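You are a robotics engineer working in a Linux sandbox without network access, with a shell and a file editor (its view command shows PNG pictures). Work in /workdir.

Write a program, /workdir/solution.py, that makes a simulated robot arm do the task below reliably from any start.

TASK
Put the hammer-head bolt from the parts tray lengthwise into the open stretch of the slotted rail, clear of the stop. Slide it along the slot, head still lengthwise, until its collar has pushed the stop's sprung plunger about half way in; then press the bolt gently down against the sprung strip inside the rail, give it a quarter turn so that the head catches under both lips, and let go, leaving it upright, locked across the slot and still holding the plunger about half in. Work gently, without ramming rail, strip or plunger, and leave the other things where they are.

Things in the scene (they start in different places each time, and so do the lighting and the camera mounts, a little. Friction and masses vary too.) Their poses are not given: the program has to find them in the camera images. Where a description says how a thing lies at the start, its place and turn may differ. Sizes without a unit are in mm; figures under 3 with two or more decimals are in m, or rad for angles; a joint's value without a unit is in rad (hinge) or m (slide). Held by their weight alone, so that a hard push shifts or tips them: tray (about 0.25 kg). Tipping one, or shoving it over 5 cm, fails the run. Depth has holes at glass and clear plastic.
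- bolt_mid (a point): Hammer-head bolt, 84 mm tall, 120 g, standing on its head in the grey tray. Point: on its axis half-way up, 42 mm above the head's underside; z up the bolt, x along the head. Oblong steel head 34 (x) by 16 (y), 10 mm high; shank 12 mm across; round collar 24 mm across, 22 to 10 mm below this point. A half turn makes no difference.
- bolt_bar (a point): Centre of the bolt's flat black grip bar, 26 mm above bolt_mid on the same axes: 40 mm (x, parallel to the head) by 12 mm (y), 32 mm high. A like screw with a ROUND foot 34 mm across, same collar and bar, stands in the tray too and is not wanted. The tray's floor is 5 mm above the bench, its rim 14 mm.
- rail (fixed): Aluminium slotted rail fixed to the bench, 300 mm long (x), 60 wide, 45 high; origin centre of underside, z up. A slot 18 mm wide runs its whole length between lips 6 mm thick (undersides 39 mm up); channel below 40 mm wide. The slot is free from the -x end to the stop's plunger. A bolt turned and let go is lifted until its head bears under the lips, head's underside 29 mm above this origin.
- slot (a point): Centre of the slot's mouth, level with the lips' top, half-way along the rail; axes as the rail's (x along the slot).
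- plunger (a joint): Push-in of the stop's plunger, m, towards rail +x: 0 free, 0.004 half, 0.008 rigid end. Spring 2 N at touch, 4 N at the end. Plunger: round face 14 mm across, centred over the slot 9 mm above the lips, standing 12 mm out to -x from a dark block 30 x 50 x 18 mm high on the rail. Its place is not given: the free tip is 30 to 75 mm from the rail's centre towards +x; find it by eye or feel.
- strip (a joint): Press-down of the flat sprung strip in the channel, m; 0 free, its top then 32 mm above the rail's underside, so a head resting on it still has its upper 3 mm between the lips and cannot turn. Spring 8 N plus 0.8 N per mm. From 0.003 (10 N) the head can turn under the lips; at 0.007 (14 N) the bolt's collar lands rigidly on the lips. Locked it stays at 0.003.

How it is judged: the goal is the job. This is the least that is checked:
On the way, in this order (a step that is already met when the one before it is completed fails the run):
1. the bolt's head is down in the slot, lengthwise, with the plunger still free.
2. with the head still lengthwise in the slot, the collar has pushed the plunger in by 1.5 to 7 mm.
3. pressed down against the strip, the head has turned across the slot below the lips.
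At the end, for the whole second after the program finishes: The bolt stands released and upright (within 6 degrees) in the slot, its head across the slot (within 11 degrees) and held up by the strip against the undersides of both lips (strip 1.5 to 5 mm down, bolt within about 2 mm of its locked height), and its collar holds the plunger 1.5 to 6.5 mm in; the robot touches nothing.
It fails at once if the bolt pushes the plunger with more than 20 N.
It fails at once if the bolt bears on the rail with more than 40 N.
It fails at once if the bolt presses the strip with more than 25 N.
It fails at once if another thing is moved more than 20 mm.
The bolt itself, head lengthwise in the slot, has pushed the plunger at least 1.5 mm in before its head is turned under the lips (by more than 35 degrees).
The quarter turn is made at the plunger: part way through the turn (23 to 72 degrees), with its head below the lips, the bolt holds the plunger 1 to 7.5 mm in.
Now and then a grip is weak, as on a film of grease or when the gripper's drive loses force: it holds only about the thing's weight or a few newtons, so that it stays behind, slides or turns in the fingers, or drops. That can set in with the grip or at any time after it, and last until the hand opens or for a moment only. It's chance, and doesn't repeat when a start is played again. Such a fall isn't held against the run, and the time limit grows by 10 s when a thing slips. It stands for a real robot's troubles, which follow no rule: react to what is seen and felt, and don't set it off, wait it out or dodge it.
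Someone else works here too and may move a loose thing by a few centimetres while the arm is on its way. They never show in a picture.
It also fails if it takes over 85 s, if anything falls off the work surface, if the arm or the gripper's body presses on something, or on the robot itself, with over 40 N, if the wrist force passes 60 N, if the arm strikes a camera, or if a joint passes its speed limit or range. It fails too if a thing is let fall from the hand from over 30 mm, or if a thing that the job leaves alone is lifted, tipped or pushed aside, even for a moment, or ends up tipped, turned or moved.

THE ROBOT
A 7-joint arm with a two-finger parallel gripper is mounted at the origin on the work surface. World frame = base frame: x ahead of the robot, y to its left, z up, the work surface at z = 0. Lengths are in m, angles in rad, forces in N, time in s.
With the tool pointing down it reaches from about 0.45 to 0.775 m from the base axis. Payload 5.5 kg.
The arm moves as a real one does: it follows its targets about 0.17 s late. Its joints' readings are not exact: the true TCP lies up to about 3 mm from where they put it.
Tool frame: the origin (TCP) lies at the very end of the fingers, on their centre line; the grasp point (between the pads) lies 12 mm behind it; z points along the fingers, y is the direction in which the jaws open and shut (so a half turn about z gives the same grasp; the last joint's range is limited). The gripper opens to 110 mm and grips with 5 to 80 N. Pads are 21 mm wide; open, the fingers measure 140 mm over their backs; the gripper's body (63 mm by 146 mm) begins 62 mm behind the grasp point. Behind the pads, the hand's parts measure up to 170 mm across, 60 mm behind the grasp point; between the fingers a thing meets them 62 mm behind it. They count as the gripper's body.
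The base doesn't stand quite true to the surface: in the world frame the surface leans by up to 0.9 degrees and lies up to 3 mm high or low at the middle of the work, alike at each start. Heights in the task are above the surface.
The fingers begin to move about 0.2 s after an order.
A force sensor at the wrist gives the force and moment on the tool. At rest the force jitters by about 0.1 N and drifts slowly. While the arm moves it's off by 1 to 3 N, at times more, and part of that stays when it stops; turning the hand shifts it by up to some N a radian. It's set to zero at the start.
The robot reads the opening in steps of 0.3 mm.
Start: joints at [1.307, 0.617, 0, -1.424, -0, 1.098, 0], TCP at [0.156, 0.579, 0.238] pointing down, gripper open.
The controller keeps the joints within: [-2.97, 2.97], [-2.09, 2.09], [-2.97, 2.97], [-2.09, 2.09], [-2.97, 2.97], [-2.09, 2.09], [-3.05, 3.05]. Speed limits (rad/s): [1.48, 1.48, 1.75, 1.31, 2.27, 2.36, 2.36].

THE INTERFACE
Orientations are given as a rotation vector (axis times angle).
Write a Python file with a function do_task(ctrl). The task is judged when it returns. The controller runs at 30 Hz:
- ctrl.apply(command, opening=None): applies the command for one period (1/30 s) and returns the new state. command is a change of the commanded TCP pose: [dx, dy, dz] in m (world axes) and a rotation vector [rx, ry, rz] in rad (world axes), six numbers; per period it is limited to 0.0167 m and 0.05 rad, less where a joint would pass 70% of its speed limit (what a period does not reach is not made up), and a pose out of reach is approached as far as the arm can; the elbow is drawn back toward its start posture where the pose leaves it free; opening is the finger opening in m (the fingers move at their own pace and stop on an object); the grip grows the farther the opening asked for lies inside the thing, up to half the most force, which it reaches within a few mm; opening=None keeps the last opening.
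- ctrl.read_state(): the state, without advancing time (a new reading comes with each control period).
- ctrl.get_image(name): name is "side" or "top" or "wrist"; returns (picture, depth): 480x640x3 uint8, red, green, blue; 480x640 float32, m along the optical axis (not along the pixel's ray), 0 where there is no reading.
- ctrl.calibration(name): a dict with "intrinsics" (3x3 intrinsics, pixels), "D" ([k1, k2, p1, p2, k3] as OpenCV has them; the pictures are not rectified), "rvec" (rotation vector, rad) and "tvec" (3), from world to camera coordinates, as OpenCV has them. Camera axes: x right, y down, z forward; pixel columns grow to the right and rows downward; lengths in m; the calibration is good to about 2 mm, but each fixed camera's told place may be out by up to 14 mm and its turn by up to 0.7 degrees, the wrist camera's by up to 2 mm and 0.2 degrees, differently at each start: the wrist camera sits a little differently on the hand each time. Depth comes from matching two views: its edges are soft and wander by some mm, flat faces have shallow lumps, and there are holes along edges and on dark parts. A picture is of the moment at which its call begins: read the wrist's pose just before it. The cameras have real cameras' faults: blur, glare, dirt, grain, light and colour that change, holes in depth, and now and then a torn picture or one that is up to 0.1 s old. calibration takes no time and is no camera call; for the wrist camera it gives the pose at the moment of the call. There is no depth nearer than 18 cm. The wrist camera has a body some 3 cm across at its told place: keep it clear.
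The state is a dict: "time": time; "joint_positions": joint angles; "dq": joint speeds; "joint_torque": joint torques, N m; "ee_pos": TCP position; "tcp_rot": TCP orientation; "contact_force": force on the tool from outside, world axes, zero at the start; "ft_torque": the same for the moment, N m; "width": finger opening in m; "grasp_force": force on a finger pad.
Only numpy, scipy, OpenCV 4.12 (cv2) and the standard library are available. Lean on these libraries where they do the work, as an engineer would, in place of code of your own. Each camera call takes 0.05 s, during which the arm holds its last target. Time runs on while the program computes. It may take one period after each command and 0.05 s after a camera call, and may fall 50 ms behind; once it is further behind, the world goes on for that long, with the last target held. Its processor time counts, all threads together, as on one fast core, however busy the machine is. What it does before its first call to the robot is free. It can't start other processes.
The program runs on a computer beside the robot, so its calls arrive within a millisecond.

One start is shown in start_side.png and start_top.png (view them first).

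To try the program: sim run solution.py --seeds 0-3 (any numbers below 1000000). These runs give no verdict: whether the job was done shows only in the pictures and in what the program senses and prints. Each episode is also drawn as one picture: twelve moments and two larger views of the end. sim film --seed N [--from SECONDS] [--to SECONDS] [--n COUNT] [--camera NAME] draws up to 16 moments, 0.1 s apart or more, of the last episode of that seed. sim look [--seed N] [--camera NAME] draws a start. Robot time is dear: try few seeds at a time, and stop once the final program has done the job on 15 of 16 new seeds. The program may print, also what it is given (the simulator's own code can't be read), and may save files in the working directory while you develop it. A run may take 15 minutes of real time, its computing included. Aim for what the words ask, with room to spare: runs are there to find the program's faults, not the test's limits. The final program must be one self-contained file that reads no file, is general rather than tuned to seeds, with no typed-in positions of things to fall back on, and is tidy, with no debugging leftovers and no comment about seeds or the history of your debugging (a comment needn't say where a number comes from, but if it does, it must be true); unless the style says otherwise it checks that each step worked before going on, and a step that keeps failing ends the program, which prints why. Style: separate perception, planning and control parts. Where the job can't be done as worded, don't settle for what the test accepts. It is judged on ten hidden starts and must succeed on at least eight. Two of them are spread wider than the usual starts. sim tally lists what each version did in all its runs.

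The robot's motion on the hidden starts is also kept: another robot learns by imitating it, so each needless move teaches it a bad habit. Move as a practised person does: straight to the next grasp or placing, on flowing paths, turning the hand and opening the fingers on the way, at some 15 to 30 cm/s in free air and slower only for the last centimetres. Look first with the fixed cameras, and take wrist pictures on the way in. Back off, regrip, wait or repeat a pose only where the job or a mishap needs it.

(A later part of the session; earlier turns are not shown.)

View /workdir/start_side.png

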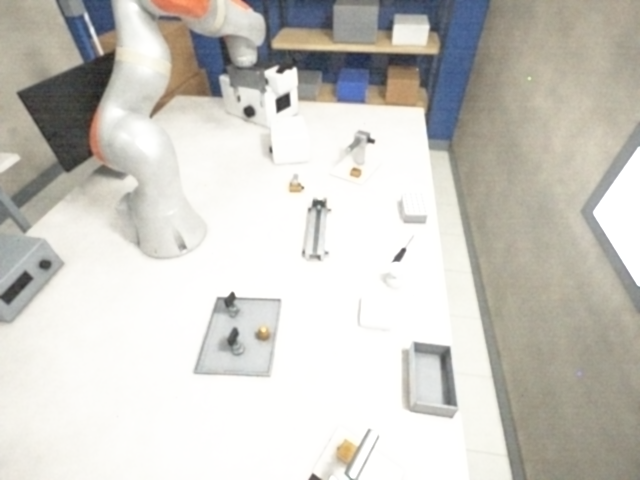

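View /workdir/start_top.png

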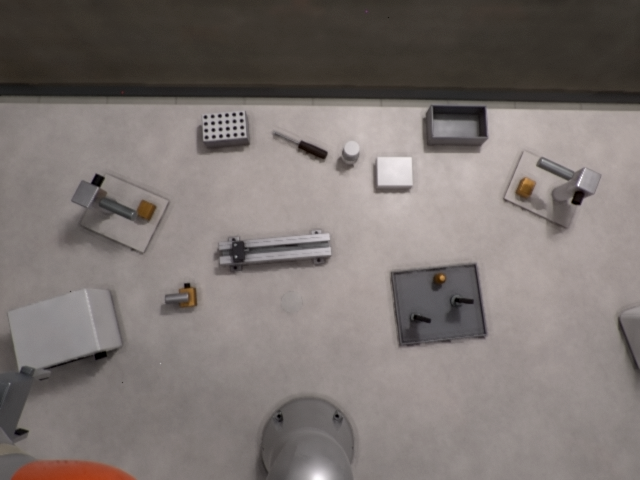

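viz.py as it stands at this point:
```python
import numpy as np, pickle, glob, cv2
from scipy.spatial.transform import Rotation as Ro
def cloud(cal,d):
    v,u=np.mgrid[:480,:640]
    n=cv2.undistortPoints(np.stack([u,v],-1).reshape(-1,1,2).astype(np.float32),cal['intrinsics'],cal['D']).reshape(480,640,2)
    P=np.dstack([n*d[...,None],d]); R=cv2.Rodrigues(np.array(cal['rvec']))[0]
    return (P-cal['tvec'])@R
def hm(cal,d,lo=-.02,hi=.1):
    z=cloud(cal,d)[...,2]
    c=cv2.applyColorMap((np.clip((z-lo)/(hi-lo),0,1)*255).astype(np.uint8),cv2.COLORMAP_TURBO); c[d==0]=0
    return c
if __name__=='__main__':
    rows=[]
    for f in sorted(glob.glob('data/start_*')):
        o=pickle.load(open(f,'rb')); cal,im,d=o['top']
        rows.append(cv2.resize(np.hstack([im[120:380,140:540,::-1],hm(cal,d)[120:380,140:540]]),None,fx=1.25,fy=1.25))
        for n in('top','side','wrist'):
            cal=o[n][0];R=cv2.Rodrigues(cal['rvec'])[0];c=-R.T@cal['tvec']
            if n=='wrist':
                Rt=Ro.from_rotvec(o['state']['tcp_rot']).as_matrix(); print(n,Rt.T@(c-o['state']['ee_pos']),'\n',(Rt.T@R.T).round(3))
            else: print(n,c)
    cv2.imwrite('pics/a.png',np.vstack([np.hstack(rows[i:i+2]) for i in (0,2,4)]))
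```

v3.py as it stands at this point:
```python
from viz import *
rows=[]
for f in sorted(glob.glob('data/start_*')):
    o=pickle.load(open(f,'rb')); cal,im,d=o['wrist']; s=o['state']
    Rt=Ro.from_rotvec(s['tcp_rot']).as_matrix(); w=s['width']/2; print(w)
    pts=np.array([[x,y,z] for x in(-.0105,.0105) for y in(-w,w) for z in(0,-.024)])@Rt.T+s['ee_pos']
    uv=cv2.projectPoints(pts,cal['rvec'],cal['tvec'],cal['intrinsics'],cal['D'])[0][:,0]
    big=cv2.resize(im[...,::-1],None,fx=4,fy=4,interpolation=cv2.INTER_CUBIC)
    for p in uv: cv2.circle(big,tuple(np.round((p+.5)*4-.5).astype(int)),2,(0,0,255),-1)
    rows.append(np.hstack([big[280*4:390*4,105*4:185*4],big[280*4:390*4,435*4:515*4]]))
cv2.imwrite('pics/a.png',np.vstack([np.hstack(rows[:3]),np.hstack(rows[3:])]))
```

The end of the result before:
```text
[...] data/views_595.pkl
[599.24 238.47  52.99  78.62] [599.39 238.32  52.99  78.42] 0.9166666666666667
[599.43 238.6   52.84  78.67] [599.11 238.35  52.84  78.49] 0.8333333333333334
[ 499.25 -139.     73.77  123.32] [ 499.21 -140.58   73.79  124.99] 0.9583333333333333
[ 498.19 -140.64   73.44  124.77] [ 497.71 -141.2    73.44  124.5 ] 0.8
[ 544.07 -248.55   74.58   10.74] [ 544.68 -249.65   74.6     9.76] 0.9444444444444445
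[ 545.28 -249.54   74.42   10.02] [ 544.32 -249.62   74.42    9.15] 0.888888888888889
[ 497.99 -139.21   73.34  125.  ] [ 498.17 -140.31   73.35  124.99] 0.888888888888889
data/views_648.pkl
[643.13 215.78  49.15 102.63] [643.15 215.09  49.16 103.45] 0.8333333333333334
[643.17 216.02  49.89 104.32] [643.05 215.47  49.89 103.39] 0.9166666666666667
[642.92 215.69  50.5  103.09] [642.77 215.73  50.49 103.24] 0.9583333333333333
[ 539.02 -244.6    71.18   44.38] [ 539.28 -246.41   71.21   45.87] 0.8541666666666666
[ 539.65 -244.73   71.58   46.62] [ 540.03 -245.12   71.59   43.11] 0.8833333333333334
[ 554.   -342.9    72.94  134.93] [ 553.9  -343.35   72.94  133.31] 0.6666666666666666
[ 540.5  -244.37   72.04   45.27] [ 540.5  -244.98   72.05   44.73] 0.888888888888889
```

```bash
cd /workdir; cat > p_ctrl.py <<'E'
# --------------------------------------------------------------------------------------
# Control
# --------------------------------------------------------------------------------------

class Stroke:
    """A displacement with smooth ramps up and down; overlapping strokes add up."""

    def __init__(self, start, change, duration, ramp, delay, swing):
        self.start, self.change, self.duration, self.swing = start, change, duration, swing
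        self.ramp = min(ramp / duration, 0.5)
        self.clock = -delay

    def offset(self, ahead=0.0):
        u = min(max((self.clock + ahead) / self.duration, 0.0), 1.0)
        v = min(u, 1 - u)
        r = min(v / self.ramp, 1.0)
        share = (self.ramp * (r ** 3 - r ** 4 / 2) + max(v - self.ramp, 0.0)) / (1 - self.ramp)
        share = share if u < 0.5 else 1 - share
        offset = share * self.change
        if self.swing:                                   # round the base, not across it
            first = complex(*self.start[:2])
            spot = first * (complex(*(self.start + self.change)[:2]) / first) ** share - first
            offset[:2] = spot.real, spot.imag
        return offset


class Arm:
    """Moves the hand along overlapping strokes and keeps its senses."""

    TURN_SPEED = 1.25

    def __init__(self, ctrl):
        self.ctrl = ctrl
        self.state = ctrl.read_state()
        self.sent = np.zeros(6)
        self.sent = self.pose
        self.goal = self.sent.copy()
        self.strokes = []
        self.opening = None
        self.forces = deque([np.array(self.state["contact_force"])], maxlen=8)
        self.zero = np.zeros(3)

    @property
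    def pose(self):
        """The measured hand pose."""
        tool = Rotation.from_rotvec(self.state["tcp_rot"]).as_matrix()
        yaw, b, a = Rotation.from_matrix(tool @ FLIP).as_euler("zyx")
        return np.r_[self.state["ee_pos"], self.sent[3] + wrap(yaw - self.sent[3]), b, a]

    @property
    def time_left(self):
        return max([stroke.duration - stroke.clock for stroke in self.strokes], default=0.0)

    def force(self, samples=2):
        """Mean outside force on the hand since the last tare, in world axes."""
        return np.mean(list(self.forces)[-samples:], axis=0) - self.zero

    def tare(self):
        self.zero = np.mean(self.forces, axis=0)

    def move(self, goal, speed, ramp=0.5, delay=0.0, at_least=0.0, swing=False):
        """Add the stroke that takes the hand on from its present goal to a new one."""
        change = goal - self.goal
        cruise = max(np.linalg.norm(change[:3]) / speed, np.linalg.norm(change[3:]) / self.TURN_SPEED)
        duration = max(cruise + ramp if cruise > ramp else 2 * np.sqrt(cruise * ramp), at_least, 0.15)
        self.strokes.append(Stroke(self.goal, change, duration, ramp, delay, swing))
        self.goal = goal.copy()

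    def halt(self):
        """Drop all strokes and hold the pose the hand is in."""
        self.strokes, self.goal = [], self.pose

    def _target(self, ahead):
        return self.goal + sum(stroke.offset(ahead) - stroke.change for stroke in self.strokes)

    def tick(self):
        """One control period. The strokes slow down together where the wrist could not follow."""
        target = self._target(TICK)
        step = target - self.sent
        swung = np.angle(complex(*target[:2]) / complex(*self.sent[:2]))
        load = max(np.linalg.norm(step[:3]) / 0.0125, np.linalg.norm(step[3:]) / 0.048,
                   abs(step[3] - swung) / 0.05, 1.0)
        target = self.sent + step / load
        for stroke in self.strokes:
            stroke.clock += TICK / load
        self.strokes = [stroke for stroke in self.strokes if stroke.clock < stroke.duration]
        turn = Rotation.from_matrix(rotation(target) @ rotation(self.sent).T).as_rotvec()
        self.state = self.ctrl.apply(np.r_[target[:3] - self.sent[:3], turn], self.opening)
        self.sent = target
        self.forces.append(np.array(self.state["contact_force"]))

    def run(self, until=None, lead=0.0, settle=0.0):
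        """Go on until `lead` before or `settle` after the strokes end; True if `until` came first."""
        rest = round(settle / TICK)
        while self.time_left > lead or rest > 0:
            if not self.strokes:
                rest -= 1
            self.tick()
            if until is not None and until():
                return True
        return False

    def wait(self, seconds, until=None):
        """Go on for a time; True if `until` came first."""
        for _ in range(round(seconds / TICK)):
            self.tick()
            if until is not None and until():
                return True
        return False


class Eyes:
    """Takes pictures and keeps the wrist camera's calibration and the bench's plane."""

    def __init__(self, ctrl, arm):
        self.ctrl, self.arm = ctrl, arm
        self.mount_error = np.zeros(3)
        self.depth_scale = 1.0
        self.bench = None

    def fixed(self, name):
        return View(Camera(self.ctrl.calibration(name)), *self.ctrl.get_image(name), None)

    def wrist_camera(self):
        self.arm.state = self.ctrl.read_state()
        return Camera(self.ctrl.calibration("wrist"), rotation(self.arm.pose) @ FLIP @ self.mount_error)

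    def wrist(self):
        camera, hand = self.wrist_camera(), self.arm.pose
        colour, depth = self.ctrl.get_image("wrist")
        view = View(camera, colour, depth / self.depth_scale, hand)
        self.bench = fit_bench(view.cloud(step=12), 1.5 * MM) or self.bench
        return view

    def sees(self, point):
        """Whether a point is in the part of the wrist picture that the hand leaves free."""
        column, row = self.wrist_camera().project(point)[0]
        return 70 < column < 590 and 40 < row < 265


E
cat > p_job.py <<'E'
def hand_yaw(bar_yaw, xy, wanted):
    neutral = np.arctan2(xy[1], xy[0]) - np.pi
    options = neutral + wrap(bar_yaw - neutral, np.pi) + np.pi * np.array([-1, 0, 1])
    options = options[np.abs(options - neutral) < 2.8]
    return options[np.abs(options - wanted).argmin()]

def show(p): return np.r_[p[:3]*1e3,np.degrees(p[3:])].round(1)

def do_task(ctrl):
    arm=Arm(ctrl); eyes=Eyes(ctrl,arm)
    def say(*a): print('%.2f'%arm.state['time'],*a)
    S=survey_bench(eyes.fixed('top')); eyes.bench=S.bench
    eyes.mount_error=camera_mount_error(eyes.wrist())
    stop=S.stop; rail_yaw=wrap(stop[3]-np.pi+np.pi/2)-np.pi/2
    mid=np.mean(S.screws,0)
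    yaw=np.mean([hand_yaw(s[3],s,rail_yaw) for s in S.screws])
    look=shifted(S.bench.pose(mid[:2],.21,yaw),x=.035)
    arm.move(look,.27,.7,swing=True)
    arm.run(until=lambda:all(eyes.sees(s[:3]) and eyes.sees(s[:3]+[0,0,.084]) for s in S.screws))
    for i in range(5):
        v=eyes.wrist(); f=find_screws(v,eyes.bench,mid,.12); say(arm.time_left,[(show(s.pose),s.oblong,s.tallness) for s in f])
        f=[s for s in f if s.oblong>.3]
        if f: break
        arm.wait(.25)
    b=f[0]; eyes.depth_scale*=b.tallness/(BOLT_HEIGHT-.3*MM)
    def over(b,h):
        p=shifted(b.pose,z=h); p[3]=hand_yaw(p[3],p,rail_yaw); return p
    arm.opening=.06
    arm.move(over(b,.15),.2,at_least=arm.time_left)
    arm.run(lead=.5)
    v=eyes.wrist(); f=find_screws(v,eyes.bench,b.pose,.05); say([(show(s.pose),s.oblong,s.tallness) for s in f])
    if f: b=f[0]; arm.move(over(b,.15),.1,at_least=.4)
    arm.run(lead=.15); arm.move(over(b,GRIP_HEIGHT),.11); arm.wait(.45)
    v=eyes.wrist(); f=find_screws(v,eyes.bench,b.pose,.05); say(show(v.hand),[(show(s.pose),s.oblong,s.tallness) for s in f])
    b=f[0]; arm.move(over(b,GRIP_HEIGHT),.05,.2); arm.opening=.032
    arm.run(settle=.1); arm.opening=0.; 
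    arm.wait(2,until=lambda:arm.state['grasp_force']>25); arm.wait(.1); say('gripped',arm.state['width'],arm.state['grasp_force'],show(arm.pose),arm.force())
    eyes.wrist()
    arm.move(arm.goal+[0,0,.11,0,0,0],.15); arm.wait(.5); eyes.wrist()
    def at(x,h,turn=0):
        p=shifted(stop,x=x-BLOCK_HALF[0]-PLUNGER_OUT-COLLAR_RADIUS,z=h+GRIP_HEIGHT); p[3]=rail_yaw+wrap(stop[3]-np.pi-rail_yaw)+turn; return p
    g=at(-.028,.07); g[2]=arm.goal[2]
    arm.move(g,.25,.6,delay=.15,swing=True)
    arm.move(at(-.028,.075),.1,delay=arm.time_left-1.,at_least=1.)
    arm.run(lead=.45)
    for i in range(3):
        v=eyes.wrist(); r=find_stop(v,eyes.bench,stop); say(show(v.hand),r and (show(r[0]),r[1]))
        if r: stop=r[0]; eyes.depth_scale*=r[1]/BLOCK_TOP
        arm.move(at(-.028,.075),.1,.3,at_least=arm.time_left); arm.run(settle=.3)
    arm.move(at(-.028,.05),.06,.3); arm.run(settle=.3); eyes.wrist(); arm.tare()
    arm.move(at(-.028,.028),.01,.2)
    hit=arm.run(until=lambda:arm.force()[2]>3); say('touch',hit,local(stop,arm.pose[:3])*1e3-[0,0,56],arm.force())
    h=local(stop,arm.pose[:3])[2]-GRIP_HEIGHT
    arm.halt()
    if h>.038: return
    arm.move(at(-.028,h+.001),.02,.1); arm.run(settle=.4); eyes.wrist(); arm.tare()
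    arm.move(at(-.005,h+.001),.03,.3); arm.move(at(.004,h+.001),.008,.2,delay=arm.time_left-.25)
    if arm.run(until=lambda:np.linalg.norm(arm.force())>9,settle=.4): say('stop',arm.force()); arm.halt(); return
    say('pushed',arm.force(8)@rotation(stop)); eyes.wrist()
    arm.move(at(.004,h-.0045),.008,.2)
    if arm.run(until=lambda:np.linalg.norm(arm.force())>20,settle=.4): say('stop',arm.force()); arm.halt(); return
    say('pressed',arm.force(8)@rotation(stop)); eyes.wrist()
    arm.TURN_SPEED=.9
    arm.move(at(.004,h-.0045,-np.pi/2),.01,.4)
    if arm.run(until=lambda:np.linalg.norm(arm.force())>24,settle=.3): say('stop',arm.force()); arm.halt(); return
    say('turned',arm.force(8)@rotation(stop)); eyes.wrist()
    arm.move(at(.004,h-.0025,-np.pi/2),.008,.2); arm.run(settle=.3); say('eased',arm.force(8)@rotation(stop))
    arm.opening=.06; arm.wait(.6); eyes.wrist()
    arm.move(at(.004,h+.09,-np.pi/2),.15); arm.run(settle=.2)
    v=eyes.wrist(); f=find_screws(v,eyes.bench,stop,.08); say([(local(stop,s.pose[:3])*1e3+[39,0,0],np.degrees(s.pose[3]-stop[3])) for s in f])
E
cat > rec.py <<'E'

_real=do_task
def do_task(ctrl):
    import pickle,os,traceback,time
    np.set_printoptions(precision=2,suppress=True,linewidth=200,legacy='1.25')
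    class Rec:
        log=[];views=[];cals={}
        def apply(s,c,opening=None):
            if 'FAULT' in globals(): opening=FAULT(s,opening)
            st=ctrl.apply(c,opening); s.log.append((st,np.array(c),opening)); return st
        def read_state(s): return ctrl.read_state()
        def calibration(s,n): s.cals[n]=ctrl.calibration(n); s.st=ctrl.read_state(); return s.cals[n]
        def get_image(s,n):
            r=ctrl.get_image(n); s.views.append((n,s.st,s.cals[n])+tuple(r)); return r
    r=Rec()
    try: _real(r)
    except Exception: print(traceback.format_exc())
    name='/workdir/data/run_%d_%d.pkl'%(time.time()%100000,os.getpid()); print(name)
    pickle.dump(dict(log=r.log,views=r.views),open(name,'wb'))
E
cat p_head.py p_perc.py p_ctrl.py p_job.py rec.py > dev.py; sim run dev.py --seeds 0-1
```

```text
seed 0: ran (25.58 s)
  peaks (forces smoothed over 0.04 s; joint_speed as a share of its limit): {'wrist_N': 11.41, 'joint_speed': 0.35}
  printed:
    3.37 0.6076793665756961 [(array([ 441.1, -310.7,    5.7,  144.5,   -0.2,   -0.4]), 0.9318181818181818, 0.08336210659086059), (array([ 476.5, -199.6,    5.1,  145.6,   -0.2,   -0.4]), -0.926829268292683, 0.08348872199465945)]
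    3.95 [(array([ 439.3, -310.5,    5. ,  144.2,   -0.2,   -0.5]), 0.8983050847457628, 0.08391108747162185)]
    4.80 [ 438.8 -309.4  144.8 -215.8   -0.2   -0.5] [(array([ 439.1, -310.3,    5.3,  144.3,   -0.2,   -0.5]), 0.74, 0.08396400773082319)]
    6.25 gripped 0.011808 39.98892903327942 [ 439.  -309.8   61.3 -215.7   -0.2   -0.5] [ 2.91 -6.06  0.92]
    9.32 [ 586.9  131.4  159.4 -120.    -0.    -0.4] (array([581.2, 274.5,  -3.2,  76.3,  -0.1,  -0.5]), 0.06326589670257768)
    10.13 [ 565.   210.5  128.3 -103.8   -0.1   -0.5] (array([581.8, 274.8,  -2.4,  76.6,  -0.1,  -0.5]), 0.06295274639758572)
    10.65 [ 565.9  210.8  129.1 -103.4   -0.1   -0.5] (array([582. , 274.7,  -2.4,  76.5,  -0.1,  -0.5]), 0.06294555784205058)
    14.38 touch True [-67.03   0.04  31.19] [-0.68  0.04  3.84]
    17.57 pushed [-3.  -0.2  0.7]
    18.92 pressed [-4.33  1.82 11.88]
    21.43 turned [-6.14 -4.11 11.31]
    22.25 eased [-3.47 -8.02 -5.91]
    24.23 [(array([ 3.86, -0.79, 28.81]), 88.85395215901742)]
    /workdir/data/run_20511_5400.pkl
seed 1: ran (25.84 s, 0.06 s of it while the program computed)
  peaks (forces smoothed over 0.04 s; joint_speed as a share of its limit): {'wrist_N': 11.11, 'joint_speed': 0.39}
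  printed:
    3.76 0.5041005497797943 [(array([ 540.5, -246.5,    3.4,   45.6,   -0.2,   -0.6]), 0.582089552238806, 0.08462221586494398), (array([ 555. , -345.7,    4.2,  132.7,   -0.2,   -0.6]), -0.9393939393939394, 0.08429163762277411)]
    4.47 [(array([ 540.9, -246. ,    5.9,   44.1,   -0.1,   -0.6]), 0.9444444444444444, 0.08361180861782266)]
    5.36 [ 540.6 -244.5  145.6 -136.    -0.1   -0.7] [(array([ 541.1, -245.4,    6. ,   44.7,   -0.1,   -0.6]), 0.8245614035087719, 0.0837176429556898)]
    6.81 gripped 0.011808 39.99123573303223 [ 541.  -244.7   62.  -135.3   -0.1   -0.6] [-1.21 -0.18  0.35]
    9.44 [649.5  93.4 157.  -87.4  -0.    0. ] (array([644.1, 213.9,  -1.7, 102.9,  -0.3,  -0.6]), 0.06301510645483349)
    10.39 [658.4 150.1 130.  -77.1  -0.3  -0.6] (array([642.8, 215.4,  -1.4, 103.2,  -0.3,  -0.6]), 0.063072873817611)
    10.91 [657.4 151.5 130.3 -76.9  -0.3  -0.6] (array([642.8, 215.4,  -1.2, 103.1,  -0.3,  -0.7]), 0.06302556421352065)
    14.64 touch True [-67.02  -0.01  31.29] [-0.61  0.04  4.15]
    17.82 pushed [-2.81 -0.11  0.35]
    19.18 pressed [-3.67  1.69 11.4 ]
    21.69 turned [-3.34  4.63 11.03]
    22.51 eased [-3.2  -0.25 -3.45]
    24.49 [(array([ 2.92, -1.4 , 29.02]), -93.11482610803833)]
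    /workdir/data/run_20514_5401.pkl
seed 0 drawn, picture: /workdir/pics/film_11_0.png
seed 1 drawn, picture: /workdir/pics/film_11_1.png
2 run
```

```bash
cd /workdir; cat > v6.py <<'E'
from viz import *
import sys
o=pickle.load(open(sys.argv[1],'rb')); V=[v for v in o['views'] if v[0]=='wrist' and v[1]['time']>float(sys.argv[2]) and (len(sys.argv)<4 or v[1]['time']<float(sys.argv[3]))][:16]
T=[]
for n,s,c,im,d in V:
    t=np.vstack([im[80:390,190:430,::-1],hm(c,d,-.01,.13)[80:390,190:430]]); cv2.putText(t,'%.1f'%s['time'],(5,20),0,.6,(0,0,255),2);T.append(t)
while len(T)%8: T.append(T[0]*0)
cv2.imwrite('pics/a.png',np.vstack([np.hstack(T[i:i+8]) for i in range(0,len(T),8)]))
E
cat > lg.py <<'E'
import pickle,sys,numpy as np
np.set_printoptions(precision=2,suppress=True,linewidth=200)
o=pickle.load(open(sys.argv[1],'rb'));a,b,k=map(float,sys.argv[2:5])
for s,c,op in o['log'][::int(k)]:
    if a<s['time']<b: print('%.2f'%s['time'],s['ee_pos']*1e3,'q7 %.2f'%s['joint_positions'][6],'F',s['contact_force'],'T',s['ft_torque'],'w %.1f g %.1f'%(s['width']*1e3,s['grasp_force']),op)
E
python3 v6.py data/run_20511_5400.pkl 3; python3 lg.py data/run_20511_5400.pkl 3.3 7.6 3; echo;  python3 lg.py data/run_20511_5400.pkl 13.9 14.9 1; python3 lg.py data/run_20511_5400.pkl 14.9 23.2 3
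```

View /workdir/pics/a.png

View /workdir/pics/film_11_0.png

```text
3.33 [ 496.72 -115.3   221.23] q7 0.06 F [ 3.95 -6.34 -0.6 ] T [-0.19 -0.13  0.07] w 110.5 g 0.0 None
3.48 [ 482.43 -151.92  220.44] q7 0.06 F [ 2.91 -6.27 -0.35] T [-0.26 -0.1   0.07] w 110.5 g 0.0 0.06
3.58 [ 473.93 -170.6   219.84] q7 0.07 F [ 3.45 -5.92  0.07] T [-0.17 -0.12  0.06] w 110.5 g 0.0 0.06
3.68 [ 464.31 -191.28  218.23] q7 0.07 F [ 2.93 -6.6   0.66] T [-0.22 -0.1   0.07] w 96.4 g 0.0 0.06
3.78 [ 455.35 -211.91  214.26] q7 0.05 F [ 2.37 -7.16  1.24] T [-0.22 -0.07  0.07] w 66.3 g 0.0 0.06
3.88 [ 448.47 -232.08  207.3 ] q7 0.03 F [ 2.85 -7.09  0.52] T [-0.24 -0.06  0.06] w 60.7 g 0.0 0.06
4.03 [ 442.75 -259.77  192.55] q7 -0.03 F [ 1.71 -9.07 -1.07] T [-0.38 -0.07  0.07] w 60.0 g 0.0 0.06
4.13 [ 441.36 -272.51  184.04] q7 -0.06 F [ 2.81 -7.86  0.34] T [-0.21 -0.08  0.07] w 60.0 g 0.0 0.06
4.23 [ 440.69 -285.31  174.47] q7 -0.10 F [ 2.9  -7.85 -0.03] T [-0.26 -0.1   0.07] w 60.0 g 0.0 0.06
4.33 [ 439.86 -296.26  165.74] q7 -0.13 F [ 2.37 -7.39 -0.81] T [-0.26 -0.07  0.06] w 60.0 g 0.0 0.06
4.43 [ 439.14 -303.65  159.71] q7 -0.14 F [ 2.55 -7.04 -0.73] T [-0.26 -0.08  0.07] w 60.0 g 0.0 0.06
4.53 [ 438.82 -307.37  156.31] q7 -0.15 F [ 2.88 -6.82 -0.46] T [-0.25 -0.09  0.07] w 60.0 g 0.0 0.06
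4.63 [ 438.77 -308.77  153.55] q7 -0.15 F [ 2.85 -6.45  0.35] T [-0.24 -0.08  0.07] w 60.0 g 0.0 0.06
4.73 [ 438.81 -309.26  149.14] q7 -0.15 F [ 3.09 -6.83  0.83] T [-0.22 -0.09  0.07] w 60.0 g 0.0 0.06
4.88 [ 438.83 -309.48  138.17] q7 -0.14 F [ 2.99 -6.7  -0.97] T [-0.22 -0.08  0.06] w 60.0 g 0.0 0.032
4.98 [ 438.86 -309.55  131.13] q7 -0.14 F [ 3.33 -6.78  0.71] T [-0.23 -0.09  0.07] w 60.0 g 0.0 0.032
5.08 [ 438.85 -309.53  122.05] q7 -0.14 F [ 2.84 -6.51 -0.13] T [-0.21 -0.09  0.06] w 55.1 g 0.0 0.032
5.18 [ 438.82 -309.53  111.65] q7 -0.14 F [ 2.61 -7.29 -0.19] T [-0.23 -0.06  0.07] w 35.4 g 0.0 0.032
5.28 [ 438.87 -309.6   100.9 ] q7 -0.14 F [ 3.28 -6.81 -0.28] T [-0.21 -0.09  0.07] w 32.5 g 0.0 0.032
5.38 [ 438.89 -309.68   90.03] q7 -0.14 F [ 2.97 -6.13  0.04] T [-0.21 -0.09  0.06] w 32.1 g 0.0 0.032
5.48 [ 438.91 -309.74   79.84] q7 -0.14 F [ 2.81 -6.79 -0.48] T [-0.21 -0.09  0.07] w 32.1 g 0.0 0.032
5.58 [ 438.88 -309.77   71.47] q7 -0.13 F [ 2.58 -6.55 -0.47] T [-0.21 -0.09  0.06] w 32.1 g 0.0 0.032
5.68 [ 438.86 -309.78   65.81] q7 -0.13 F [ 3.18 -6.56 -0.37] T [-0.22 -0.09  0.07] w 32.1 g 0.0 0.032
5.78 [ 438.87 -309.79   62.89] q7 -0.13 F [ 2.97 -6.69 -0.37] T [-0.21 -0.09  0.07] w 32.1 g 0.0 0.032
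5.88 [ 438.9 -309.8   61.8] q7 -0.12 F [ 3.04 -6.5  -0.07] T [-0.22 -0.09  0.07] w 32.1 g 0.0 0.0
5.98 [ 438.92 -309.82   61.45] q7 -0.12 F [ 2.84 -6.46  0.  ] T [-0.22 -0.09  0.07] w 32.1 g 0.0 0.0
6.08 [ 438.93 -309.82   61.35] q7 -0.11 F [ 3.02 -6.29 -0.2 ] T [-0.21 -0.1   0.07] w 27.2 g 0.0 0.0
6.18 [ 438.95 -309.82   61.34] q7 -0.11 F [ 2.95 -6.15  0.71] T [-0.16 -0.09  0.07] w 11.8 g 40.0 0.0
6.33 [ 438.95 -309.82   61.33] q7 -0.10 F [ 3.12 -6.09  0.84] T [-0.15 -0.1   0.06] w 11.8 g 40.0 0.0
6.43 [ 438.94 -309.81   61.37] q7 -0.10 F [ 2.88 -6.38 -1.41] T [-0.21 -0.09  0.07] w 11.8 g 40.0 0.0
6.53 [ 438.87 -309.77   62.17] q7 -0.10 F [ 2.75 -6.74 -1.77] T [-0.22 -0.1   0.08] w 11.8 g 40.0 0.0
6.63 [ 438.84 -309.74   65.38] q7 -0.09 F [ 2.69 -6.3  -2.21] T [-0.21 -0.08  0.07] w 11.8 g 40.0 0.0
6.73 [ 438.85 -309.74   72.2 ] q7 -0.09 F [ 2.85 -6.84 -2.23] T [-0.22 -0.1   0.06] w 11.8 g 40.0 0.0
6.88 [ 438.99 -309.87   88.63] q7 -0.08 F [ 3.41 -6.54  1.14] T [-0.22 -0.11  0.07] w 11.8 g 40.0 0.0
6.98 [ 438.97 -309.81   98.7 ] q7 -0.08 F [ 2.78 -6.31 -2.15] T [-0.2  -0.09  0.06] w 11.8 g 40.0 0.0
7.08 [ 438.99 -309.8   111.39] q7 -0.07 F [ 3.11 -6.42 -1.59] T [-0.21 -0.08  0.06] w 11.8 g 40.0 0.0
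7.18 [ 439.32 -309.53  125.63] q7 -0.07 F [ 2.36 -6.28 -1.06] T [-0.23 -0.07  0.07] w 11.8 g 40.0 0.0
7.28 [ 440.77 -308.06  139.97] q7 -0.06 F [ 2.48 -7.36 -1.11] T [-0.27 -0.05  0.07] w 11.8 g 40.0 0.0
7.38 [ 444.8  -303.66  152.66] q7 -0.07 F [ 2.23 -7.48 -0.33] T [-0.3  -0.05  0.06] w 11.8 g 40.0 0.0
7.48 [ 452.18 -295.27  162.09] q7 -0.08 F [ 2.22 -6.95 -0.41] T [-0.29 -0.04  0.06] w 11.8 g 40.0 0.0
7.58 [ 462.84 -282.49  167.67] q7 -0.10 F [ 3.39 -7.04 -1.03] T [-0.27 -0.08  0.05] w 11.8 g 40.0 0.0

13.92 [566.1  210.33  89.96] q7 -0.93 F [-0.6   0.15 -1.18] T [ 0.02  0.01 -0.  ] w 11.8 g 40.0 0.0
13.95 [566.1  210.33  89.62] q7 -0.93 F [-0.86  0.35 -1.05] T [ 0.01  0.03 -0.01] w 11.8 g 40.0 0.0
13.98 [566.11 210.32  89.29] q7 -0.93 F [-0.56  0.31 -0.73] T [ 0.03  0.01 -0.  ] w 11.8 g 40.0 0.0
14.02 [566.11 210.32  88.96] q7 -0.93 F [-0.41  0.31 -0.96] T [0.03 0.01 0.  ] w 11.8 g 40.0 0.0
14.05 [566.11 210.32  88.62] q7 -0.93 F [-0.55  0.59 -1.23] T [0.03 0.   0.  ] w 11.8 g 40.0 0.0
14.08 [566.11 210.32  88.29] q7 -0.93 F [-0.41  0.4  -0.89] T [ 0.02  0.02 -0.  ] w 11.8 g 40.0 0.0
14.12 [566.11 210.31  87.95] q7 -0.93 F [-0.17  0.06 -0.99] T [ 0.02  0.02 -0.01] w 11.8 g 40.0 0.0
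14.15 [566.11 210.31  87.62] q7 -0.93 F [-0.42  0.68 -1.21] T [ 0.03  0.   -0.01] w 11.8 g 40.0 0.0
14.18 [566.11 210.31  87.29] q7 -0.93 F [-0.24  0.23 -1.  ] T [0.03 0.01 0.  ] w 11.8 g 40.0 0.0
14.22 [566.11 210.3   86.95] q7 -0.93 F [-0.35  0.1  -1.14] T [0.02 0.02 0.  ] w 11.8 g 40.0 0.0
14.25 [566.11 210.3   86.62] q7 -0.93 F [-0.33  0.25 -1.02] T [0.02 0.02 0.  ] w 11.8 g 40.0 0.0
14.28 [566.11 210.29  86.29] q7 -0.93 F [-0.43  0.23 -1.22] T [ 0.02  0.01 -0.  ] w 11.8 g 40.0 0.0
14.32 [566.11 210.29  85.96] q7 -0.93 F [-0.51  0.29 -1.03] T [ 0.03  0.01 -0.  ] w 11.8 g 40.0 0.0
14.35 [566.11 210.29  85.62] q7 -0.94 F [-0.23  0.09 -1.15] T [ 0.02  0.01 -0.01] w 11.8 g 40.0 0.0
14.38 [566.11 210.29  85.29] q7 -0.94 F [-1.18  0.01  5.64] T [-0.    0.18 -0.  ] w 11.8 g 40.0 0.0
14.42 [566.16 210.31  85.08] q7 -0.94 F [-1.79 -0.22  6.64] T [-0.15  0.41 -0.01] w 11.8 g 40.0 0.0
14.45 [566.16 210.31  84.89] q7 -0.94 F [-1.82 -0.42  5.86] T [-0.1   0.34 -0.01] w 11.8 g 40.0 0.0
14.48 [566.13 210.3   84.91] q7 -0.94 F [-1.72 -0.35  6.14] T [-0.11  0.33 -0.01] w 11.8 g 40.0 0.0
14.52 [566.13 210.3   85.11] q7 -0.94 F [-2.09 -0.39  6.19] T [-0.15  0.42 -0.01] w 11.8 g 40.0 0.0
14.55 [566.13 210.3   85.37] q7 -0.94 F [-1.89 -0.41  4.19] T [-0.11  0.32 -0.01] w 11.8 g 40.0 0.0
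14.58 [566.15 210.3   85.57] q7 -0.94 F [-0.    0.26 -1.6 ] T [ 0.02  0.   -0.01] w 11.8 g 40.0 0.0
14.62 [566.13 210.3   85.73] q7 -0.94 F [-0.34 -0.16 -1.2 ] T [ 0.01  0.02 -0.01] w 11.8 g 40.0 0.0
14.65 [566.12 210.3   85.88] q7 -0.94 F [-0.33 -0.11 -1.51] T [ 0.02  0.02 -0.01] w 11.8 g 40.0 0.0
14.68 [566.12 210.29  85.99] q7 -0.94 F [-0.36  0.19 -1.49] T [0.03 0.01 0.01] w 11.8 g 40.0 0.0
14.72 [566.12 210.3   86.07] q7 -0.94 F [-0.24 -0.08 -1.35] T [ 0.02  0.01 -0.01] w 11.8 g 40.0 0.0
14.75 [566.12 210.29  86.13] q7 -0.94 F [-0.42 -0.07 -1.41] T [ 0.02  0.01 -0.  ] w 11.8 g 40.0 0.0
14.78 [566.11 210.29  86.16] q7 -0.94 F [-0.35  0.12 -1.43] T [ 0.01  0.02 -0.01] w 11.8 g 40.0 0.0
14.82 [566.12 210.29  86.19] q7 -0.94 F [-0.32  0.02 -1.51] T [0.02 0.   0.01] w 11.8 g 40.0 0.0
14.85 [566.11 210.29  86.21] q7 -0.94 F [-0.26 -0.12 -1.4 ] T [ 0.    0.01 -0.  ] w 11.8 g 40.0 0.0
14.88 [566.11 210.29  86.22] q7 -0.94 F [-0.38  0.03 -1.57] T [ 0.01  0.02 -0.  ] w 11.8 g 40.0 0.0
15.03 [566.11 210.3   86.24] q7 -0.94 F [-0.17 -0.08 -1.42] T [ 0.01  0.01 -0.  ] w 11.8 g 40.0 0.0
15.13 [566.11 210.32  86.25] q7 -0.94 F [-0.29  0.06 -1.37] T [ 0.02  0.02 -0.  ] w 11.8 g 40.0 0.0
15.23 [566.22 210.7   86.24] q7 -0.94 F [-0.1  -0.54 -1.5 ] T [-0.01  0.01  0.  ] w 11.8 g 40.0 0.0
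15.33 [566.55 212.02  86.23] q7 -0.94 F [-0.35 -0.09 -1.58] T [-0.01  0.02 -0.  ] w 11.8 g 40.0 0.0
15.43 [567.09 214.29  86.21] q7 -0.94 F [-0.23 -0.16 -1.5 ] T [ 0.    0.01 -0.01] w 11.8 g 40.0 0.0
15.53 [567.73 217.    86.19] q7 -0.94 F [-0.43 -0.25 -1.5 ] T [ 0.01  0.01 -0.01] w 11.8 g 40.0 0.0
15.63 [568.42 219.86  86.17] q7 -0.94 F [ 0.33  0.06 -1.43] T [ 0.02 -0.    0.  ] w 11.8 g 40.0 0.0
15.73 [569.11 222.75  86.14] q7 -0.93 F [ 0.4   0.24 -1.08] T [ 0.02 -0.01 -0.  ] w 11.8 g 40.0 0.0
15.83 [569.8  225.67  86.11] q7 -0.93 F [-0.33  0.23 -1.2 ] T [ 0.01  0.02 -0.01] w 11.8 g 40.0 0.0
15.93 [570.49 228.51  86.09] q7 -0.93 F [-0.02  0.65 -1.45] T [0.05 0.01 0.  ] w 11.8 g 40.0 0.0
16.03 [571.06 230.92  86.07] q7 -0.92 F [ 0.13  0.19 -1.11] T [ 0.03 -0.    0.  ] w 11.8 g 40.0 0.0
16.13 [571.46 232.63  86.05] q7 -0.92 F [-0.36  0.27 -1.36] T [ 0.03  0.01 -0.01] w 11.8 g 40.0 0.0
16.23 [571.73 233.75  86.04] q7 -0.92 F [-0.2   0.24 -1.23] T [ 0.02  0.01 -0.01] w 11.8 g 40.0 0.0
16.33 [571.95 234.64  86.03] q7 -0.92 F [-0.53  0.07 -1.  ] T [ 0.02  0.02 -0.01] w 11.8 g 40.0 0.0
16.43 [572.14 235.45  86.03] q7 -0.92 F [-0.6  -0.35 -1.17] T [0.02 0.01 0.01] w 11.8 g 40.0 0.0
16.53 [572.33 236.24  86.02] q7 -0.92 F [-0.34  0.13 -1.26] T [0.02 0.01 0.01] w 11.8 g 40.0 0.0
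16.63 [572.52 237.02  86.01] q7 -0.92 F [-0.27  0.17 -1.36] T [0.02 0.01 0.  ] w 11.8 g 40.0 0.0
16.73 [572.68 237.71  86.  ] q7 -0.92 F [-0.75 -1.63 -0.78] T [-0.46  0.11  0.  ] w 11.8 g 40.0 0.0
16.83 [572.85 238.39  85.98] q7 -0.92 F [-0.73 -1.87 -1.07] T [-0.48  0.13  0.  ] w 11.8 g 40.0 0.0
16.93 [573.04 239.15  85.97] q7 -0.92 F [-0.36 -2.6  -0.74] T [-0.54  0.12  0.  ] w 11.8 g 40.0 0.0
17.03 [573.23 239.9   85.96] q7 -0.92 F [-0.7  -2.68 -0.31] T [-0.58  0.12 -0.  ] w 11.8 g 40.0 0.0
17.13 [573.39 240.58  85.95] q7 -0.92 F [-0.64 -2.56 -0.26] T [-0.61  0.12 -0.01] w 11.8 g 40.0 0.0
17.23 [573.48 240.96  85.95] q7 -0.92 F [-0.76 -2.98 -0.4 ] T [-0.63  0.12 -0.01] w 11.8 g 40.0 0.0
17.33 [573.51 241.09  85.94] q7 -0.92 F [-0.77 -2.82 -0.77] T [-0.64  0.13  0.01] w 11.8 g 40.0 0.0
17.43 [573.52 241.13  85.94] q7 -0.92 F [-0.71 -2.99 -0.8 ] T [-0.66  0.14  0.  ] w 11.8 g 40.0 0.0
17.53 [573.52 241.15  85.94] q7 -0.92 F [-0.73 -2.98 -0.94] T [-0.65  0.13 -0.  ] w 11.8 g 40.0 0.0
17.68 [573.53 241.15  85.94] q7 -0.92 F [-0.99 -2.91 -0.69] T [-0.65  0.13 -0.  ] w 11.8 g 40.0 0.0
17.78 [573.54 241.16  85.9 ] q7 -0.92 F [-0.85 -2.99 -0.56] T [-0.64  0.14 -0.  ] w 11.8 g 40.0 0.0
17.88 [573.53 241.15  85.59] q7 -0.92 F [-1.02 -2.75 -0.73] T [-0.63  0.17 -0.  ] w 11.8 g 40.0 0.0
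17.98 [573.56 241.16  85.06] q7 -0.92 F [-2.42 -3.49  7.02] T [-0.8   0.5  -0.01] w 11.8 g 40.0 0.0
18.08 [573.61 241.18  84.47] q7 -0.92 F [-2.1  -3.34  7.32] T [-0.79  0.51  0.  ] w 11.8 g 40.0 0.0
18.18 [573.62 241.17  83.71] q7 -0.92 F [-2.45 -3.62  7.73] T [-0.8   0.54 -0.  ] w 11.8 g 40.0 0.0
18.28 [573.62 241.17  82.93] q7 -0.92 F [-2.37 -3.62  8.33] T [-0.82  0.58  0.01] w 11.8 g 40.0 0.0
18.38 [573.63 241.16  82.15] q7 -0.92 F [-2.51 -3.47  9.37] T [-0.84  0.61 -0.01] w 11.8 g 40.0 0.0
18.48 [573.64 241.16  81.45] q7 -0.92 F [-2.86 -3.94  9.69] T [-0.85  0.62 -0.01] w 11.8 g 40.0 0.0
18.58 [573.64 241.16  81.01] q7 -0.92 F [-2.87 -3.85 10.36] T [-0.85  0.64 -0.01] w 11.8 g 40.0 0.0
18.68 [573.64 241.16  80.85] q7 -0.92 F [-3.15 -3.63 10.45] T [-0.84  0.65  0.  ] w 11.8 g 40.0 0.0
18.78 [573.64 241.15  80.8 ] q7 -0.92 F [-3.12 -3.57 10.48] T [-0.86  0.68 -0.01] w 11.8 g 40.0 0.0
18.88 [573.64 241.16  80.79] q7 -0.92 F [-2.94 -3.76 10.53] T [-0.86  0.67 -0.  ] w 11.8 g 40.0 0.0
19.03 [573.65 241.15  80.79] q7 -0.92 F [-3.1  -3.84 10.2 ] T [-0.85  0.67 -0.01] w 11.8 g 40.0 0.0
19.13 [573.65 241.16  80.78] q7 -0.92 F [-2.74 -3.42  9.92] T [-0.78  0.6   0.03] w 11.8 g 40.0 0.0
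19.23 [573.71 241.21  80.79] q7 -0.91 F [-2.23 -2.18  9.9 ] T [-0.63  0.38  0.03] w 11.8 g 40.0 0.0
19.33 [573.77 241.24  80.8 ] q7 -0.88 F [-1.98 -2.74  8.95] T [-0.6   0.29  0.04] w 11.8 g 40.0 0.0
19.43 [573.77 241.24  80.8 ] q7 -0.83 F [-1.17 -2.2   9.71] T [-0.59  0.25  0.03] w 11.8 g 40.0 0.0
19.53 [573.76 241.24  80.79] q7 -0.76 F [-0.73 -2.6   9.73] T [-0.59  0.24  0.03] w 11.8 g 40.0 0.0
19.63 [573.75 241.25  80.78] q7 -0.68 F [-0.62 -2.14  9.79] T [-0.58  0.23  0.04] w 11.8 g 40.0 0.0
19.73 [573.75 241.25  80.79] q7 -0.61 F [-0.29 -2.76 10.03] T [-0.58  0.22  0.03] w 11.8 g 40.0 0.0
19.83 [573.76 241.26  80.79] q7 -0.53 F [-0.06 -3.18  9.17] T [-0.58  0.21  0.03] w 11.8 g 40.0 0.0
19.93 [573.76 241.26  80.79] q7 -0.45 F [ 0.37 -3.32  9.54] T [-0.58  0.19  0.04] w 11.8 g 40.0 0.0
20.03 [573.77 241.26  80.8 ] q7 -0.37 F [ 0.74 -3.7   9.59] T [-0.58  0.18  0.05] w 11.8 g 40.0 0.0
20.13 [573.77 241.26  80.8 ] q7 -0.30 F [ 1.36 -4.22  9.68] T [-0.59  0.16  0.05] w 11.8 g 40.0 0.0
20.23 [573.77 241.27  80.8 ] q7 -0.22 F [ 0.97 -4.51  9.32] T [-0.59  0.16  0.05] w 11.8 g 40.0 0.0
20.33 [573.78 241.27  80.8 ] q7 -0.14 F [ 1.78 -4.6   9.64] T [-0.6   0.13  0.06] w 11.8 g 40.0 0.0
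20.43 [573.78 241.27  80.81] q7 -0.06 F [ 1.98 -4.73  9.65] T [-0.61  0.12  0.05] w 11.8 g 40.0 0.0
20.53 [573.78 241.28  80.81] q7 0.03 F [ 1.99 -5.31  9.89] T [-0.62  0.11  0.06] w 11.8 g 40.0 0.0
20.63 [573.79 241.28  80.82] q7 0.11 F [ 2.17 -5.98  9.06] T [-0.62  0.1   0.07] w 11.8 g 40.0 0.0
20.73 [573.79 241.28  80.81] q7 0.19 F [ 1.58 -5.63  9.51] T [-0.64  0.11  0.06] w 11.8 g 40.0 0.0
20.83 [573.8  241.28  80.82] q7 0.27 F [ 2.11 -6.58 10.17] T [-0.66  0.08  0.08] w 11.8 g 40.0 0.0
20.93 [573.8  241.29  80.82] q7 0.35 F [ 1.93 -6.9   9.13] T [-0.66  0.09  0.06] w 11.8 g 40.0 0.0
21.03 [573.8  241.3   80.83] q7 0.41 F [ 2.1  -6.86  9.56] T [-0.69  0.09  0.08] w 11.8 g 40.0 0.0
21.13 [573.82 241.31  80.82] q7 0.45 F [ 2.33 -6.97  9.56] T [-0.74  0.07  0.07] w 11.8 g 40.0 0.0
21.23 [573.81 241.29  80.83] q7 0.47 F [ 2.54 -7.08  9.98] T [-0.69  0.08  0.08] w 11.8 g 40.0 0.0
21.33 [573.81 241.29  80.83] q7 0.48 F [ 2.41 -6.87  9.83] T [-0.66  0.09  0.07] w 11.8 g 40.0 0.0
21.43 [573.81 241.29  80.83] q7 0.48 F [ 2.1  -6.89  9.73] T [-0.65  0.07  0.08] w 11.8 g 40.0 0.0
21.58 [573.81 241.29  80.83] q7 0.49 F [ 2.12 -6.68  9.4 ] T [-0.63  0.07  0.09] w 11.8 g 40.0 0.0
21.68 [573.81 241.3   80.93] q7 0.50 F [ 2.62 -6.53  8.63] T [-0.63  0.01  0.09] w 11.8 g 40.0 0.0
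21.78 [573.81 241.3   81.35] q7 0.50 F [ 2.9  -6.42  8.65] T [-0.61 -0.01  0.08] w 11.8 g 40.0 0.0
21.88 [573.78 241.3   81.97] q7 0.51 F [ 2.42 -6.77  8.63] T [-0.63  0.05  0.08] w 11.8 g 40.0 0.0
21.98 [573.73 241.27  82.26] q7 0.51 F [ 4.94 -5.91 -2.88] T [-0.37 -0.55  0.08] w 11.8 g 40.0 0.0
22.08 [573.73 241.27  82.29] q7 0.52 F [ 6.59 -5.35 -6.88] T [-0.22 -0.91  0.08] w 11.8 g 40.0 0.0
22.18 [573.72 241.26  82.29] q7 0.52 F [ 7.02 -5.07 -8.24] T [-0.18 -1.    0.08] w 11.8 g 40.0 0.0
22.28 [573.72 241.27  82.3 ] q7 0.53 F [ 7.34 -5.11 -8.65] T [-0.15 -1.03  0.08] w 11.8 g 40.0 0.06
22.38 [573.72 241.27  82.3 ] q7 0.53 F [ 7.3  -5.15 -8.66] T [-0.15 -1.03  0.08] w 11.8 g 40.0 0.06
22.48 [573.64 241.3   82.38] q7 0.53 F [ 2.91 -4.95  0.39] T [-0.16 -0.08  0.06] w 16.7 g 0.0 0.06
22.58 [573.61 241.38  82.51] q7 0.54 F [ 3.55 -4.65  0.09] T [-0.14 -0.11  0.05] w 48.9 g 0.0 0.06
22.68 [573.61 241.39  82.52] q7 0.54 F [ 3.65 -4.68  0.  ] T [-0.15 -0.11  0.05] w 58.7 g 0.0 0.06
22.78 [573.61 241.39  82.52] q7 0.55 F [ 3.6  -4.76 -0.06] T [-0.15 -0.13  0.06] w 59.7 g 0.0 0.06
22.93 [573.62 241.39  82.52] q7 0.55 F [ 3.46 -4.6   0.01] T [-0.15 -0.11  0.06] w 60.0 g 0.0 0.06
23.03 [573.6  241.39  82.57] q7 0.55 F [ 3.35 -4.75 -0.09] T [-0.16 -0.12  0.06] w 60.0 g 0.0 0.06
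23.13 [573.56 241.39  83.41] q7 0.56 F [ 3.69 -4.77 -0.48] T [-0.15 -0.12  0.06] w 60.0 g 0.0 0.06
```

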